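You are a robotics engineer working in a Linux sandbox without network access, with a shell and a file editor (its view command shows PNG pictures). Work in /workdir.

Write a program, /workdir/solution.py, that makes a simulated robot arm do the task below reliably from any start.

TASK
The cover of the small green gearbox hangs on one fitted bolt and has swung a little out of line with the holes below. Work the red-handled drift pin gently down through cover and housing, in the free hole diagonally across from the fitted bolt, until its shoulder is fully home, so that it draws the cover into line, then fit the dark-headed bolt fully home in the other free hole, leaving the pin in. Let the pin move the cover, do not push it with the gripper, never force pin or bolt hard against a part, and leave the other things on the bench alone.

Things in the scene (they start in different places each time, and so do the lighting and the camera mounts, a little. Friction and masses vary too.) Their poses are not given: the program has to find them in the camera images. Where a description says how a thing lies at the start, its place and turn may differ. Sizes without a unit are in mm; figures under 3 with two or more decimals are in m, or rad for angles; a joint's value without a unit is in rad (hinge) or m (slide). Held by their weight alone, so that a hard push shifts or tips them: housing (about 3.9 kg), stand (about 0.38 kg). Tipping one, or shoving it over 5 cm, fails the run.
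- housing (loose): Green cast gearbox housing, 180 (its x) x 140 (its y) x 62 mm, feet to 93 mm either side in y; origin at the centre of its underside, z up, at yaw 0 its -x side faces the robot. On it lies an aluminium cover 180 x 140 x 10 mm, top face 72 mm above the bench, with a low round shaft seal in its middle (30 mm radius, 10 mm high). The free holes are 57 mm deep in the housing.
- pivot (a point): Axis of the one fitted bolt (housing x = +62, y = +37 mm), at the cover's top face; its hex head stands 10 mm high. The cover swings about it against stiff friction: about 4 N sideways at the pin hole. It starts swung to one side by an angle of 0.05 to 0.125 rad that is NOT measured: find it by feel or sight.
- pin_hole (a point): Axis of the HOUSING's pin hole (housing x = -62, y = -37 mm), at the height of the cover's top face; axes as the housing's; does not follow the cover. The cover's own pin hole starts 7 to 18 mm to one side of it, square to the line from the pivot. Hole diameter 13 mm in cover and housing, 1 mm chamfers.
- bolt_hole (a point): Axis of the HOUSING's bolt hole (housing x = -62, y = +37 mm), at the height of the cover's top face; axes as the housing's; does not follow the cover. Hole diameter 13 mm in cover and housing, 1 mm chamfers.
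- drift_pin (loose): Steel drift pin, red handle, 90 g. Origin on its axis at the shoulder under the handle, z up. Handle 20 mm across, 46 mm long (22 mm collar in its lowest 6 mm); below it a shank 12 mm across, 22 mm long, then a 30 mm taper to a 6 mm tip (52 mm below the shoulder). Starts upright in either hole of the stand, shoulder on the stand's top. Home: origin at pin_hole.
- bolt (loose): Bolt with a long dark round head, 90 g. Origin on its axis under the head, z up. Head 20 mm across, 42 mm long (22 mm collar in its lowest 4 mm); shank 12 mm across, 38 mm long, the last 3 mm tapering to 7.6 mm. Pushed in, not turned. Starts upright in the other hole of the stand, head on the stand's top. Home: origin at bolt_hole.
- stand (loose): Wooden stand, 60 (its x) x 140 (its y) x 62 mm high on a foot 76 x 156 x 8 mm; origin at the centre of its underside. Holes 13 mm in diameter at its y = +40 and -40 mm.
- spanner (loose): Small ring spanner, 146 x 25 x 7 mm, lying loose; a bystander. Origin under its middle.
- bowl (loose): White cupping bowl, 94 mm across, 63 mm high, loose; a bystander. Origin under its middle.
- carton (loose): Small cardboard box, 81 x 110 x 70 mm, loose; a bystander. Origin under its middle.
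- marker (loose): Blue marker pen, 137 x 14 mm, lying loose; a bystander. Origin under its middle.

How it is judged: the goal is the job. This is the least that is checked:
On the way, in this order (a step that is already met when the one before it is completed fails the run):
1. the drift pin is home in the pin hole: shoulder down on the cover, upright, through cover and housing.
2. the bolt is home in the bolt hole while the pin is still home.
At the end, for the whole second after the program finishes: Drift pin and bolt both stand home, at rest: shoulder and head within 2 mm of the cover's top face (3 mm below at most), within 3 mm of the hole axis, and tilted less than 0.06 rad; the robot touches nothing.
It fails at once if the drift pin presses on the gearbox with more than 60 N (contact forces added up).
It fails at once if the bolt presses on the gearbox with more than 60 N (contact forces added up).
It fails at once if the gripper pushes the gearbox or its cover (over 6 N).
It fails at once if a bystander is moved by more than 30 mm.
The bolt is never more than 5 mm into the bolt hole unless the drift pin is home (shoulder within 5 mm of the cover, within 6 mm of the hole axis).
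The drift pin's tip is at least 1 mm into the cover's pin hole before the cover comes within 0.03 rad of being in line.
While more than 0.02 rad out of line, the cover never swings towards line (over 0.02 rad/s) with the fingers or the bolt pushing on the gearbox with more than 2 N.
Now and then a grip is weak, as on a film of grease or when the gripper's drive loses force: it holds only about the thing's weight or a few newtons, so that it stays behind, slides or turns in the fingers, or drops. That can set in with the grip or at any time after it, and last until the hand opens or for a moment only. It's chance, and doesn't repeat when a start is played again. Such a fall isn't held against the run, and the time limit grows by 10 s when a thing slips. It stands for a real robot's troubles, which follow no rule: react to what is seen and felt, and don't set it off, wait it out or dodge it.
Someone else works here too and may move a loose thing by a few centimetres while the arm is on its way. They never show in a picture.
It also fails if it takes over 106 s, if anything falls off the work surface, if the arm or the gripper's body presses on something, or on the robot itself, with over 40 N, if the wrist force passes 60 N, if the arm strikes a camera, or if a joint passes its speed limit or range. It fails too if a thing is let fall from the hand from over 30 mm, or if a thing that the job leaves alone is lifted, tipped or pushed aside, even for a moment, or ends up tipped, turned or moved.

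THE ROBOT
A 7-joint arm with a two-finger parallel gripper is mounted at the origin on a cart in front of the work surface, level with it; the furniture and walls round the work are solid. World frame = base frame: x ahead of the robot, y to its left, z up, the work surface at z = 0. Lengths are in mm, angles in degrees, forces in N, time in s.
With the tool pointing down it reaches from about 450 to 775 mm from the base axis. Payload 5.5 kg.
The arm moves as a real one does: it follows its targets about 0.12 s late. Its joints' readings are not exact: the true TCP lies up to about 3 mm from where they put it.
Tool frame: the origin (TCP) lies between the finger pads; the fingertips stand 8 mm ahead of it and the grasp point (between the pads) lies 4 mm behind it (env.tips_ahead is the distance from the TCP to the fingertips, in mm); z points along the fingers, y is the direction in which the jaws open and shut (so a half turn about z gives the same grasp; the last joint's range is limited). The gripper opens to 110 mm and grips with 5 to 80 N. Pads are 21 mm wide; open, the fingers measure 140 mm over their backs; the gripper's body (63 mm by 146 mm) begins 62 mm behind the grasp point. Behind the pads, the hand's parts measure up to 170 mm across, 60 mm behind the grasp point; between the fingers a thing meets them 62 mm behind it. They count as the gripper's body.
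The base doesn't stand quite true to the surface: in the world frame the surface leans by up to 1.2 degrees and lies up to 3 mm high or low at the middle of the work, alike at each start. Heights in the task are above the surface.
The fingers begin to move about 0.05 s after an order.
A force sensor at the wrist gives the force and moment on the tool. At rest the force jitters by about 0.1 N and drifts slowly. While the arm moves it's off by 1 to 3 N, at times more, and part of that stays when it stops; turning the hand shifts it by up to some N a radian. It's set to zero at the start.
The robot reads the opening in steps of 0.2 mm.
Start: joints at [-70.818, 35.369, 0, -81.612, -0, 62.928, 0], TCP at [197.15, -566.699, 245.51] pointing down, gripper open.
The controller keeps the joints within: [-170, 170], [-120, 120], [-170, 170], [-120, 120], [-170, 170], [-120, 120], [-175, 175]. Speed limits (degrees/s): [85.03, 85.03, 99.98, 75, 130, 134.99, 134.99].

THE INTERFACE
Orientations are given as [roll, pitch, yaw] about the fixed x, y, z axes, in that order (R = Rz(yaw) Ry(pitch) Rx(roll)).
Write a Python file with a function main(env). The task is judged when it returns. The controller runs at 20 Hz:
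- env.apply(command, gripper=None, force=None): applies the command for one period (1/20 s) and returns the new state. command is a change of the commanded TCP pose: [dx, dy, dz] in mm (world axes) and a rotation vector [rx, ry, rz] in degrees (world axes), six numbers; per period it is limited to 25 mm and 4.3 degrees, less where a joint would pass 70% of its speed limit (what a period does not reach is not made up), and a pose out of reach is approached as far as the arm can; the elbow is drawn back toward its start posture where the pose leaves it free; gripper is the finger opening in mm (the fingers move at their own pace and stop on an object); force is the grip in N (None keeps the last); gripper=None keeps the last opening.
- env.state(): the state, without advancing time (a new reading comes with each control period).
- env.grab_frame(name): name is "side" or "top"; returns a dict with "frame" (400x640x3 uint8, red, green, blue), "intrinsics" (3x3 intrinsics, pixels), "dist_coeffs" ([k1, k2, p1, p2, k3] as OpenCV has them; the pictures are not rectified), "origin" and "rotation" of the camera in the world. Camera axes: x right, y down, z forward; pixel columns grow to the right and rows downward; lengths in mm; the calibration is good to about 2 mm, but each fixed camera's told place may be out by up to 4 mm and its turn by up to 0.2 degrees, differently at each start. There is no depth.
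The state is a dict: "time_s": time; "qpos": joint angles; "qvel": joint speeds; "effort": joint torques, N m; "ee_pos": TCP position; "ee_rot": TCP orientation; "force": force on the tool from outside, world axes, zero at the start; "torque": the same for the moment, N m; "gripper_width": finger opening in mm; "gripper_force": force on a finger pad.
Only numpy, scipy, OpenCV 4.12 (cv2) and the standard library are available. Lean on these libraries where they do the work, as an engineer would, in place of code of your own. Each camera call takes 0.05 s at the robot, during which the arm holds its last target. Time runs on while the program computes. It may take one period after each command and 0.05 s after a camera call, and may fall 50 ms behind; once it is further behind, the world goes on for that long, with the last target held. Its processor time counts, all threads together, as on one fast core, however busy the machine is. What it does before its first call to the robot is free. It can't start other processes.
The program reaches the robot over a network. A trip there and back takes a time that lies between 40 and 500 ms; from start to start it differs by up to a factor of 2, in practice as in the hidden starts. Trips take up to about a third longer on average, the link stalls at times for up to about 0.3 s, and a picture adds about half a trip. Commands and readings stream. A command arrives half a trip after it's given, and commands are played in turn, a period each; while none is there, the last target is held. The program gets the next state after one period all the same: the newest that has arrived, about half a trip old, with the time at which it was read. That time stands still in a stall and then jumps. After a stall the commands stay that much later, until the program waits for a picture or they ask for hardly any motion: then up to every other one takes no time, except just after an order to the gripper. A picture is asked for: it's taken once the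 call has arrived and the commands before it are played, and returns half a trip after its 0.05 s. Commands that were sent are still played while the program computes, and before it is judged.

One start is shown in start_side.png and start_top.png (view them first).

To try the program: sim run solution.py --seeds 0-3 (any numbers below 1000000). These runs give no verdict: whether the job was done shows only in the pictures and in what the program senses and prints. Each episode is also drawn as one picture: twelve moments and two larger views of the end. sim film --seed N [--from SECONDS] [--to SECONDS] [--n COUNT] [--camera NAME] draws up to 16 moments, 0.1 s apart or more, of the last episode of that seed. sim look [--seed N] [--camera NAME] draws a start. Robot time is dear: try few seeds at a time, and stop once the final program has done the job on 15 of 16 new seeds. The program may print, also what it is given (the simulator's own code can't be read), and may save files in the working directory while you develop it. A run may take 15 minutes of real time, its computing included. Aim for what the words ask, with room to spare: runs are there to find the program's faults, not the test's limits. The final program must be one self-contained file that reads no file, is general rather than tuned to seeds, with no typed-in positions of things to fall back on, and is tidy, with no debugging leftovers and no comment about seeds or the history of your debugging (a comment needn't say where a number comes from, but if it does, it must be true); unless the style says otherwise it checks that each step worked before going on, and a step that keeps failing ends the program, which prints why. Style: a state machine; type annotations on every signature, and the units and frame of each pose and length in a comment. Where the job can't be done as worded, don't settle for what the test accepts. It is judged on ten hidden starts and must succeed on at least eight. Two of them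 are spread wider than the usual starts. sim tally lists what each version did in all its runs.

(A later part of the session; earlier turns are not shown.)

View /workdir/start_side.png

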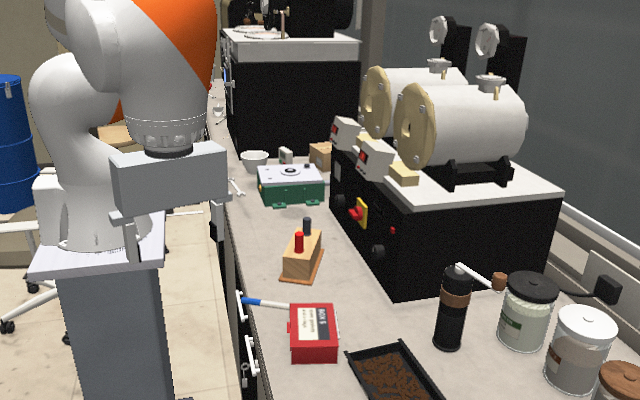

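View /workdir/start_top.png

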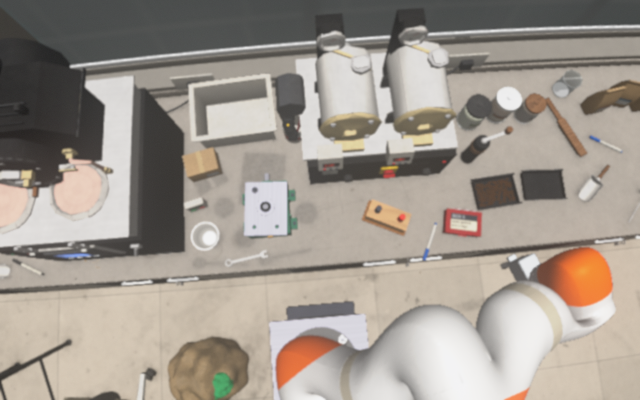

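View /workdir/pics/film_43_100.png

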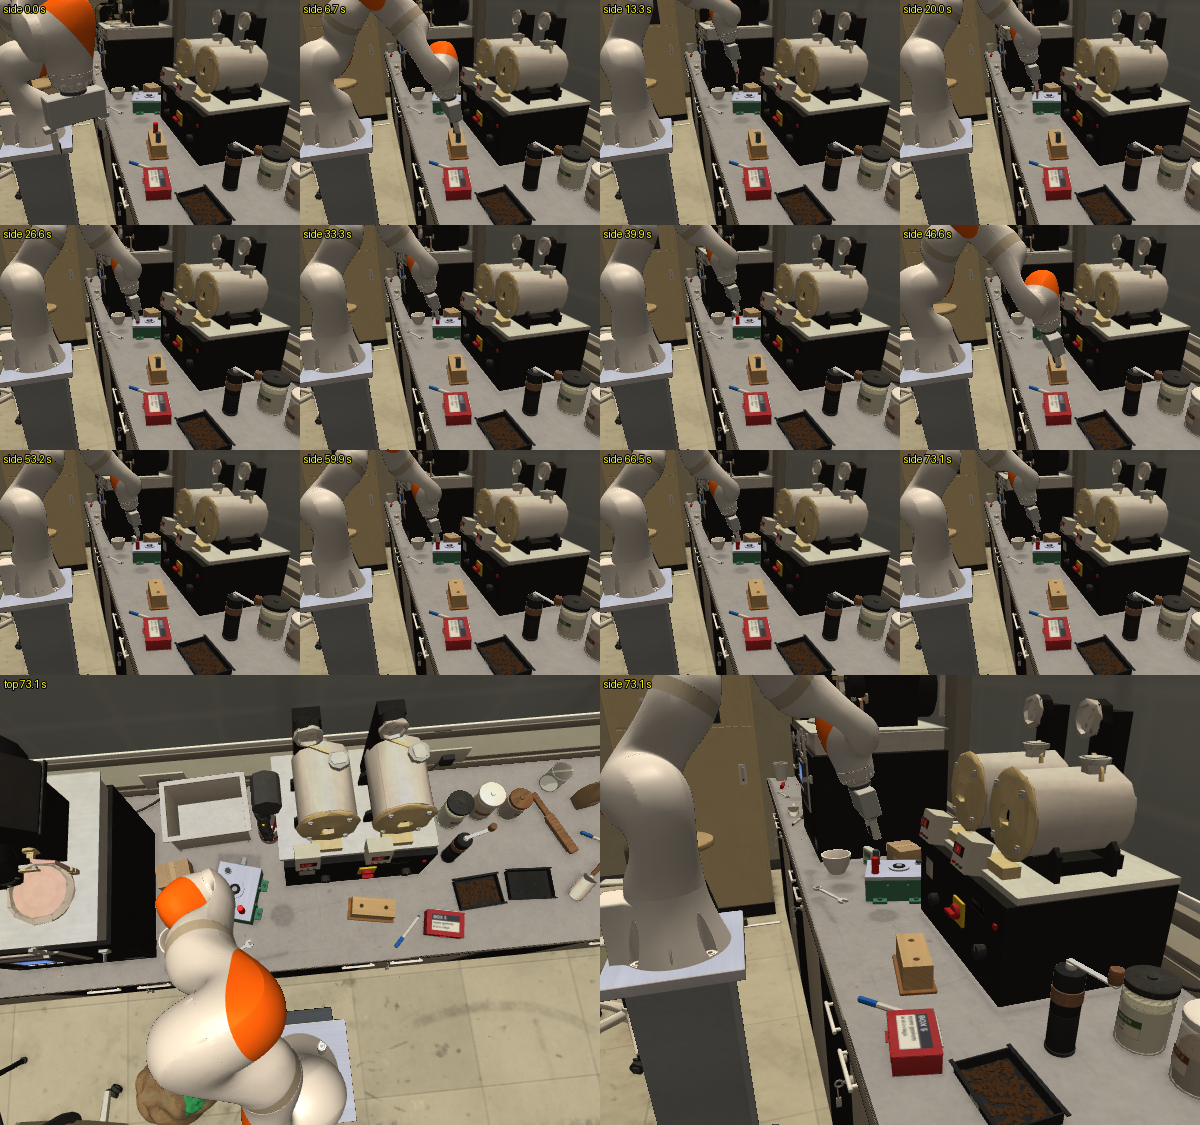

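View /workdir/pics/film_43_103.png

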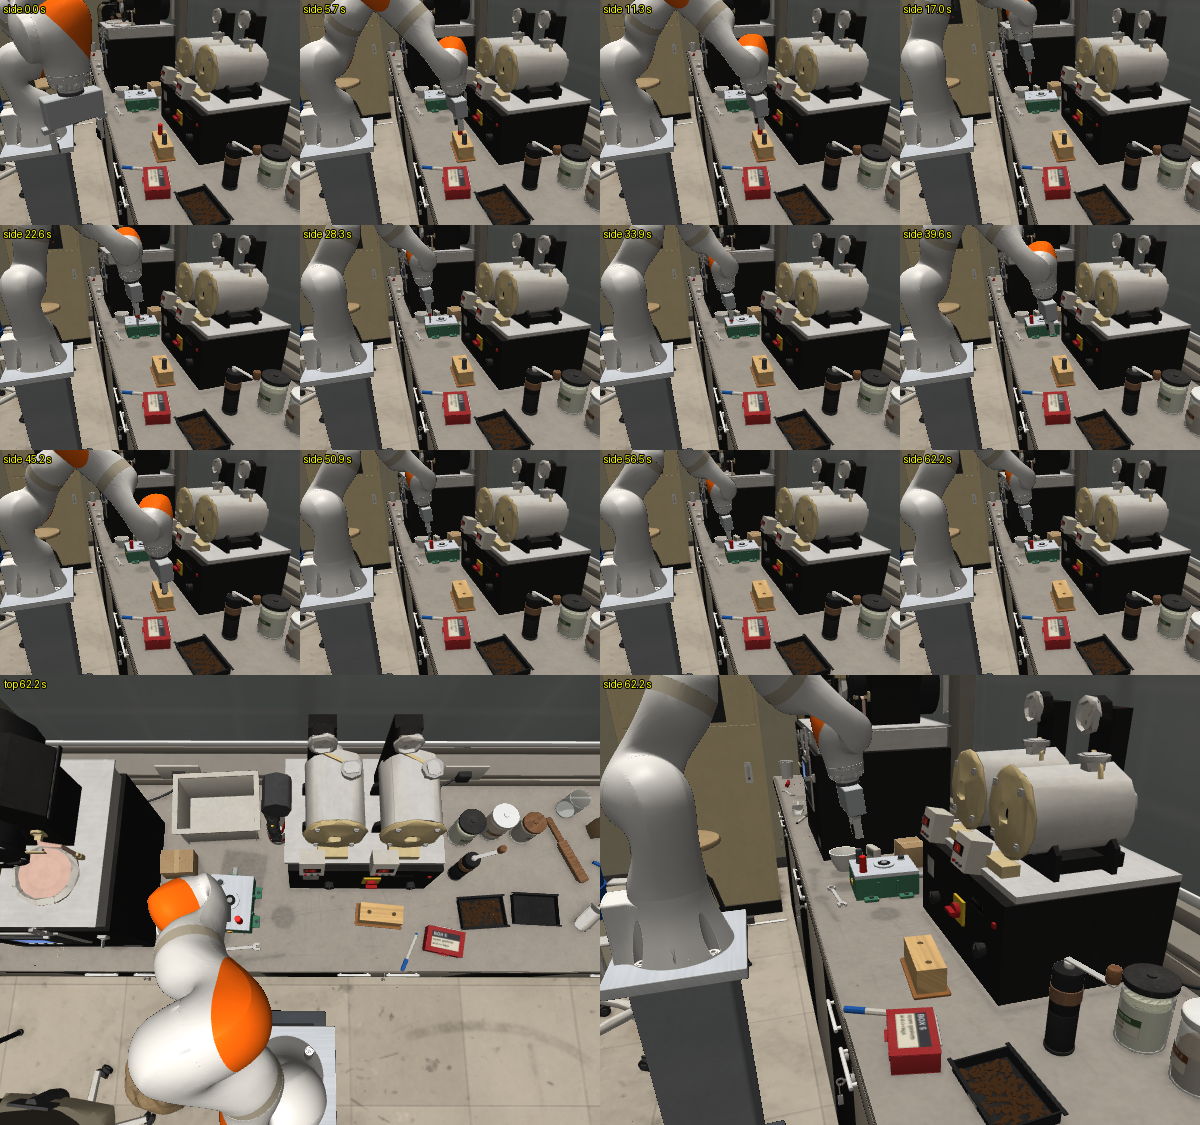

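```bash
cd /workdir && md5sum solution.py && sim run solution.py --seeds 104-107
```

```text
2f734c7f17fa6a29354bd1681631b2fb  solution.py
seed 104: ran (49.68 s, 0.8 s of it while the program computed)
  peaks (forces smoothed over 0.04 s; joint_speed as a share of its limit): {'wrist_N': 17.83, 'joint_speed': 0.47}
  printed:
      0.0 s  drift pin: SURVEY
      0.0 s  drift pin: REACH
      6.6 s  drift pin: GRASP
      9.3 s  drift pin: LIFT
     10.8 s  drift pin: CARRY
     14.1 s  drift pin: ENTER
     17.1 s  drift pin: DRAW
     20.3 s  drift pin: SEAT
             its shoulder is felt to land with the tip 52.1 of 52 mm down
     25.5 s  drift pin: RELEASE
     27.2 s  drift pin: VERIFY
             its shoulder is seen 0.6 mm above the cover
     27.2 s  bolt: REACH
     31.4 s  bolt: GRASP
     33.6 s  bolt: LIFT
     34.8 s  bolt: CARRY
     38.1 s  bolt: ENTER
     41.2 s  bolt: SEAT
             its shoulder is felt to land with the tip 38.0 of 38 mm down
     46.2 s  bolt: RELEASE
     48.0 s  bolt: VERIFY
             its shoulder is seen 1.2 mm above the cover
    Done: the pin and the bolt are home.
seed 105: ran (61.62 s, 0.93 s of it while the program computed)
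  peaks (forces smoothed over 0.04 s; joint_speed as a share of its limit): {'wrist_N': 18.56, 'joint_speed': 0.53}; upsets: ['housing was moved 29 mm at 19.4 s']
  printed:
      0.0 s  drift pin: SURVEY
      0.0 s  drift pin: REACH
      6.5 s  drift pin: GRASP
      9.0 s  drift pin: LIFT
             the grip is weak
      9.8 s  drift pin: REACH
     13.2 s  drift pin: GRASP
     15.3 s  drift pin: LIFT
     16.8 s  drift pin: CARRY
     20.0 s  drift pin: ENTER
             the gearbox has moved 29 mm
     22.7 s  drift pin: CARRY
     26.4 s  drift pin: ENTER
     29.5 s  drift pin: DRAW
     32.6 s  drift pin: SEAT
             its shoulder is felt to land with the tip 52.2 of 52 mm down
     37.7 s  drift pin: RELEASE
     39.4 s  drift pin: VERIFY
             its shoulder is seen 0.6 mm above the cover
     39.4 s  bolt: REACH
     43.8 s  bolt: GRASP
     45.8 s  bolt: LIFT
     47.0 s  bolt: CARRY
     50.3 s  bolt: ENTER
     53.3 s  bolt: SEAT
             its shoulder is felt to land with the tip 38.1 of 38 mm down
     58.2 s  bolt: RELEASE
     59.9 s  bolt: VERIFY
             its shoulder is seen 1.5 mm above the cover
    Done: the pin and the bolt are home.
seed 106: ran (58.36 s, 0.75 s of it while the program computed)
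  peaks (forces smoothed over 0.04 s; joint_speed as a share of its limit): {'wrist_N': 18.83, 'joint_speed': 0.49}
  printed:
      0.0 s  drift pin: SURVEY
      0.0 s  drift pin: REACH
      6.4 s  drift pin: GRASP
      9.2 s  drift pin: LIFT
     10.6 s  drift pin: CARRY
     14.2 s  drift pin: ENTER
     17.1 s  drift pin: DRAW
     20.0 s  drift pin: SEAT
             its shoulder is felt to land with the tip 52.1 of 52 mm down
     25.0 s  drift pin: RELEASE
     26.7 s  drift pin: VERIFY
             its shoulder is seen 0.2 mm above the cover
     26.7 s  bolt: REACH
     31.3 s  bolt: GRASP
     33.3 s  bolt: LIFT
     34.6 s  bolt: CARRY
     38.2 s  bolt: ENTER
     41.2 s  bolt: SEAT
     47.9 s  bolt: RELEASE
     49.6 s  bolt: VERIFY
             its shoulder is seen 0.2 mm above the cover
     49.6 s  bolt: REACH
     52.6 s  bolt: GRASP
     54.6 s  bolt: SEAT
             its shoulder is felt to land with the tip 38.0 of 38 mm down
     55.1 s  bolt: RELEASE
     56.7 s  bolt: VERIFY
             its shoulder is seen 0.2 mm above the cover
    Done: the pin and the bolt are home.
seed 107: ran (49.57 s, 0.73 s of it while the program computed)
  peaks (forces smoothed over 0.04 s; joint_speed as a share of its limit): {'wrist_N': 16.89, 'joint_speed': 0.49}
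  printed:
      0.0 s  drift pin: SURVEY
      0.0 s  drift pin: REACH
      7.0 s  drift pin: GRASP
      9.6 s  drift pin: LIFT
     11.0 s  drift pin: CARRY
     14.0 s  drift pin: ENTER
     16.9 s  drift pin: DRAW
     20.2 s  drift pin: SEAT
             its shoulder is felt to land with the tip 52.1 of 52 mm down
     25.2 s  drift pin: RELEASE
     26.9 s  drift pin: VERIFY
             its shoulder is seen 1.0 mm above the cover
     26.9 s  bolt: REACH
     31.3 s  bolt: GRASP
     33.5 s  bolt: LIFT
     34.8 s  bolt: CARRY
     38.6 s  bolt: ENTER
     41.4 s  bolt: SEAT
             its shoulder is felt to land with the tip 38.0 of 38 mm down
     46.3 s  bolt: RELEASE
     48.0 s  bolt: VERIFY
             its shoulder is seen 0.0 mm above the cover
    Done: the pin and the bolt are home.
seed 104 drawn, picture: /workdir/pics/film_47_104.png
seed 105 drawn, picture: /workdir/pics/film_47_105.png
seed 106 drawn, picture: /workdir/pics/film_47_106.png
seed 107 drawn, picture: /workdir/pics/film_47_107.png
4 run
```

```bash
cd /workdir && sim run solution.py --seeds 108-111
```

```text
seed 108: ran (56.21 s, 0.92 s of it while the program computed)
  peaks (forces smoothed over 0.04 s; joint_speed as a share of its limit): {'wrist_N': 17.94, 'joint_speed': 0.58}; upsets: ['housing was moved 27 mm at 12.0 s']
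  printed:
      0.0 s  drift pin: SURVEY
      0.0 s  drift pin: REACH
      6.2 s  drift pin: GRASP
      8.9 s  drift pin: LIFT
     10.4 s  drift pin: CARRY
     14.2 s  drift pin: ENTER
             the gearbox has moved 26 mm
     16.8 s  drift pin: CARRY
     20.3 s  drift pin: ENTER
     23.2 s  drift pin: DRAW
     26.6 s  drift pin: SEAT
             its shoulder is felt to land with the tip 52.2 of 52 mm down
     31.7 s  drift pin: RELEASE
     33.4 s  drift pin: VERIFY
             its shoulder is seen 1.0 mm above the cover
     33.4 s  bolt: REACH
     38.0 s  bolt: GRASP
     40.1 s  bolt: LIFT
     41.3 s  bolt: CARRY
     44.9 s  bolt: ENTER
     47.9 s  bolt: SEAT
             its shoulder is felt to land with the tip 38.2 of 38 mm down
     52.9 s  bolt: RELEASE
     54.6 s  bolt: VERIFY
             its shoulder is seen 1.2 mm above the cover
    Done: the pin and the bolt are home.
seed 109: ran (57.29 s, 0.8 s of it while the program computed)
  peaks (forces smoothed over 0.04 s; joint_speed as a share of its limit): {'wrist_N': 21.13, 'joint_speed': 0.53}
  printed:
      0.0 s  drift pin: SURVEY
      0.0 s  drift pin: REACH
      7.3 s  drift pin: GRASP
      9.8 s  drift pin: LIFT
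             the grip is weak
     10.8 s  drift pin: REACH
     13.9 s  drift pin: GRASP
     15.9 s  drift pin: LIFT
     17.4 s  drift pin: CARRY
     20.5 s  drift pin: ENTER
     23.7 s  drift pin: DRAW
     27.3 s  drift pin: SEAT
             its shoulder is felt to land with the tip 52.1 of 52 mm down
     32.5 s  drift pin: RELEASE
     34.2 s  drift pin: VERIFY
             its shoulder is seen 0.6 mm above the cover
     34.2 s  bolt: REACH
     38.8 s  bolt: GRASP
     40.8 s  bolt: LIFT
     42.0 s  bolt: CARRY
     45.6 s  bolt: ENTER
     48.6 s  bolt: SEAT
             its shoulder is felt to land with the tip 38.0 of 38 mm down
     53.6 s  bolt: RELEASE
     55.5 s  bolt: VERIFY
             its shoulder is seen 0.2 mm above the cover
    Done: the pin and the bolt are home.
seed 110: ran (49.64 s, 0.75 s of it while the program computed)
  peaks (forces smoothed over 0.04 s; joint_speed as a share of its limit): {'wrist_N': 16.28, 'joint_speed': 0.51}
  printed:
      0.0 s  drift pin: SURVEY
      0.0 s  drift pin: REACH
      6.0 s  drift pin: GRASP
      8.6 s  drift pin: LIFT
     10.0 s  drift pin: CARRY
     13.8 s  drift pin: ENTER
     16.7 s  drift pin: DRAW
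     20.3 s  drift pin: SEAT
             its shoulder is felt to land with the tip 52.2 of 52 mm down
     25.3 s  drift pin: RELEASE
     26.9 s  drift pin: VERIFY
             its shoulder is seen 0.6 mm above the cover
     26.9 s  bolt: REACH
     31.8 s  bolt: GRASP
     33.8 s  bolt: LIFT
     35.0 s  bolt: CARRY
     38.8 s  bolt: ENTER
     41.6 s  bolt: SEAT
             its shoulder is felt to land with the tip 38.0 of 38 mm down
     46.5 s  bolt: RELEASE
     48.1 s  bolt: VERIFY
             its shoulder is seen 0.8 mm above the cover
    Done: the pin and the bolt are home.
seed 111: ran (49.17 s, 0.82 s of it while the program computed)
  peaks (forces smoothed over 0.04 s; joint_speed as a share of its limit): {'wrist_N': 18.24, 'joint_speed': 0.51}
  printed:
      0.0 s  drift pin: SURVEY
      0.0 s  drift pin: REACH
      5.9 s  drift pin: GRASP
      8.6 s  drift pin: LIFT
     10.0 s  drift pin: CARRY
     13.6 s  drift pin: ENTER
     16.7 s  drift pin: DRAW
     19.8 s  drift pin: SEAT
             its shoulder is felt to land with the tip 52.2 of 52 mm down
     24.8 s  drift pin: RELEASE
     26.5 s  drift pin: VERIFY
             its shoulder is seen 0.3 mm above the cover
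     26.5 s  bolt: REACH
     31.2 s  bolt: GRASP
     33.1 s  bolt: LIFT
     34.4 s  bolt: CARRY
     38.0 s  bolt: ENTER
     40.8 s  bolt: SEAT
             its shoulder is felt to land with the tip 38.1 of 38 mm down
     45.7 s  bolt: RELEASE
     47.6 s  bolt: VERIFY
             its shoulder is seen 0.3 mm above the cover
    Done: the pin and the bolt are home.
seed 108 drawn, picture: /workdir/pics/film_51_108.png
seed 109 drawn, picture: /workdir/pics/film_51_109.png
seed 110 drawn, picture: /workdir/pics/film_51_110.png
seed 111 drawn, picture: /workdir/pics/film_51_111.png
4 run
```

```bash
cd /workdir && sim run solution.py --seeds 112-115
```

```text
seed 112: ran (48.23 s, 0.71 s of it while the program computed)
  peaks (forces smoothed over 0.04 s; joint_speed as a share of its limit): {'wrist_N': 16.68, 'joint_speed': 0.49}
  printed:
      0.0 s  drift pin: SURVEY
      0.0 s  drift pin: REACH
      6.2 s  drift pin: GRASP
      8.5 s  drift pin: LIFT
      9.9 s  drift pin: CARRY
     13.2 s  drift pin: ENTER
     16.2 s  drift pin: DRAW
     19.4 s  drift pin: SEAT
             its shoulder is felt to land with the tip 52.2 of 52 mm down
     24.4 s  drift pin: RELEASE
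     26.1 s  drift pin: VERIFY
             its shoulder is seen 0.9 mm above the cover
     26.1 s  bolt: REACH
     30.5 s  bolt: GRASP
     32.4 s  bolt: LIFT
     33.7 s  bolt: CARRY
     36.9 s  bolt: ENTER
     40.0 s  bolt: SEAT
             its shoulder is felt to land with the tip 38.0 of 38 mm down
     44.9 s  bolt: RELEASE
     46.6 s  bolt: VERIFY
             its shoulder is seen 0.0 mm above the cover
    Done: the pin and the bolt are home.
seed 113: ran (52.45 s, 0.74 s of it while the program computed)
  peaks (forces smoothed over 0.04 s; joint_speed as a share of its limit): {'wrist_N': 19.58, 'joint_speed': 0.46}
  printed:
      0.0 s  drift pin: SURVEY
      0.0 s  drift pin: REACH
      6.9 s  drift pin: GRASP
      9.8 s  drift pin: LIFT
     11.2 s  drift pin: CARRY
     14.8 s  drift pin: ENTER
     17.9 s  drift pin: DRAW
     21.3 s  drift pin: SEAT
             its shoulder is felt to land with the tip 52.0 of 52 mm down
     26.4 s  drift pin: RELEASE
     28.2 s  drift pin: VERIFY
             its shoulder is seen 0.8 mm above the cover
     28.2 s  bolt: REACH
     33.3 s  bolt: GRASP
     35.5 s  bolt: LIFT
     36.7 s  bolt: CARRY
     40.5 s  bolt: ENTER
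     43.6 s  bolt: SEAT
             its shoulder is felt to land with the tip 38.0 of 38 mm down
     48.8 s  bolt: RELEASE
     50.7 s  bolt: VERIFY
             its shoulder is seen 0.9 mm above the cover
    Done: the pin and the bolt are home.
seed 114: ran (52.78 s, 0.82 s of it while the program computed)
  peaks (forces smoothed over 0.04 s; joint_speed as a share of its limit): {'wrist_N': 20.71, 'joint_speed': 0.43}
  printed:
      0.0 s  drift pin: SURVEY
      0.0 s  drift pin: REACH
      5.8 s  drift pin: GRASP
      8.6 s  drift pin: LIFT
     10.0 s  drift pin: CARRY
     13.5 s  drift pin: ENTER
     16.5 s  drift pin: DRAW
     17.5 s  drift pin: REGRIP
     19.5 s  drift pin: DRAW
     22.9 s  drift pin: SEAT
             its shoulder is felt to land with the tip 51.8 of 52 mm down
     27.9 s  drift pin: RELEASE
     29.6 s  drift pin: VERIFY
             its shoulder is seen 0.1 mm above the cover
     29.6 s  bolt: REACH
     34.7 s  bolt: GRASP
     36.7 s  bolt: LIFT
     38.0 s  bolt: CARRY
     41.4 s  bolt: ENTER
     44.4 s  bolt: SEAT
             its shoulder is felt to land with the tip 38.2 of 38 mm down
     49.4 s  bolt: RELEASE
     51.1 s  bolt: VERIFY
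             its shoulder is seen 0.6 mm above the cover
    Done: the pin and the bolt are home.
seed 115: ran (49.04 s, 0.77 s of it while the program computed)
  peaks (forces smoothed over 0.04 s; joint_speed as a share of its limit): {'wrist_N': 19.6, 'joint_speed': 0.44}
  printed:
      0.0 s  drift pin: SURVEY
      0.0 s  drift pin: REACH
      7.1 s  drift pin: GRASP
      9.8 s  drift pin: LIFT
     11.2 s  drift pin: CARRY
     14.4 s  drift pin: ENTER
     17.5 s  drift pin: DRAW
     20.6 s  drift pin: SEAT
             its shoulder is felt to land with the tip 52.2 of 52 mm down
     25.8 s  drift pin: RELEASE
     27.5 s  drift pin: VERIFY
             its shoulder is seen 0.5 mm above the cover
     27.5 s  bolt: REACH
     31.4 s  bolt: GRASP
     33.4 s  bolt: LIFT
     34.6 s  bolt: CARRY
     37.8 s  bolt: ENTER
     40.7 s  bolt: SEAT
             its shoulder is felt to land with the tip 38.1 of 38 mm down
     45.7 s  bolt: RELEASE
     47.4 s  bolt: VERIFY
             its shoulder is seen 1.3 mm above the cover
    Done: the pin and the bolt are home.
seed 112 drawn, picture: /workdir/pics/film_55_112.png
seed 113 drawn, picture: /workdir/pics/film_55_113.png
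seed 114 drawn, picture: /workdir/pics/film_55_114.png
seed 115 drawn, picture: /workdir/pics/film_55_115.png
4 run
```

```bash
cd /workdir && python3 - <<'EOF'
import cv2,glob,numpy as np
tiles=[]
for s in range(100,116):
    f=glob.glob(f'pics/film_*_{s}.png')[0]
    im=cv2.imread(f)
    c=cv2.resize(im[810:930,820:960],None,fx=2.7,fy=2.7,interpolation=cv2.INTER_CUBIC)
    cv2.putText(c,str(s),(5,20),0,0.7,(0,255,255),2)
    tiles.append(c)
cv2.imwrite('z.png',np.vstack([np.hstack(tiles[i:i+4]) for i in range(0,16,4)]))
EOF
sim tally | tail -3; md5sum solution.py; grep -n -i -E "seed|DBG|debug|open\(['\"]" solution.py
```

View /workdir/z.png

```text
version 17, dev.py: 1 runs, on seeds 3; peak wrist force 18 N, highest fall 20 mm, largest shift of a thing to be left alone 0 mm
version 18, dev.py: 1 runs, on seeds 15; peak wrist force 22 N, highest fall 20 mm, largest shift of a thing to be left alone 0 mm
version 19, solution.py as it stands: 16 runs, on seeds 100-115; peak wrist force 24 N, highest fall 0 mm, largest shift of a thing to be left alone 2 mm
2f734c7f17fa6a29354bd1681631b2fb  solution.py
```

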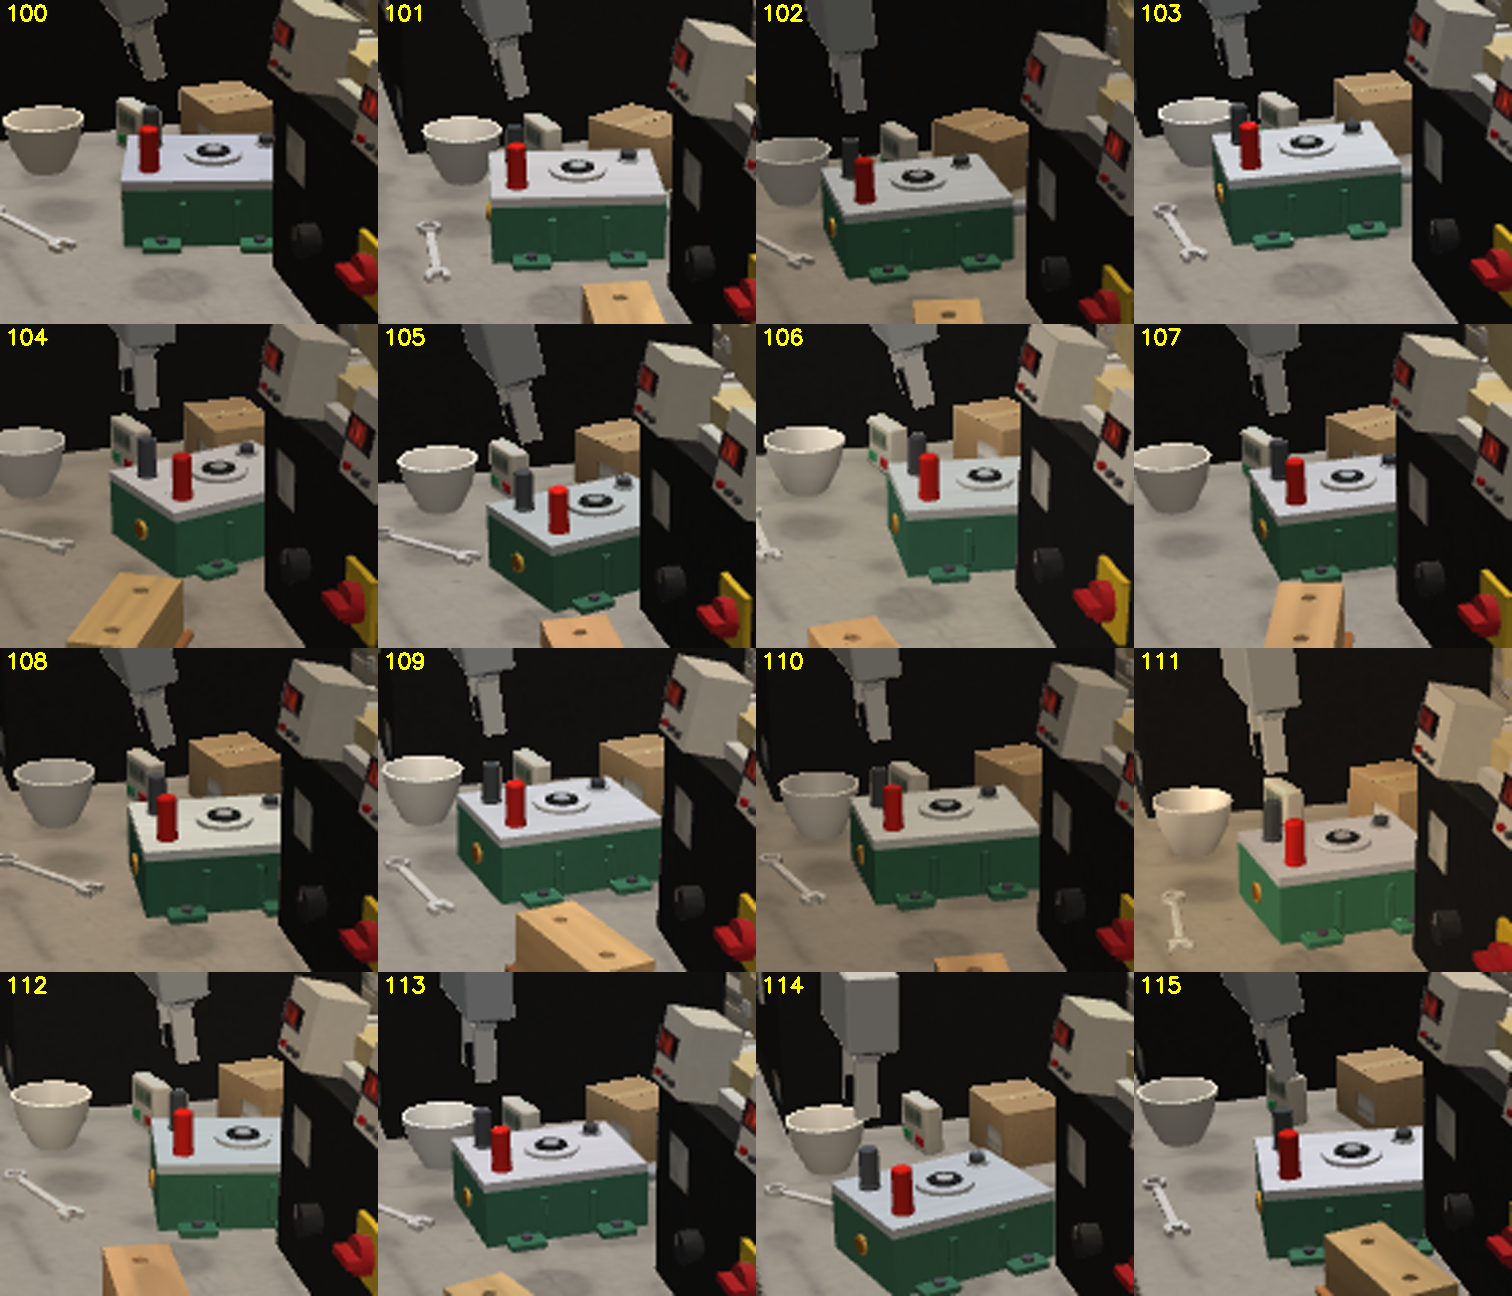

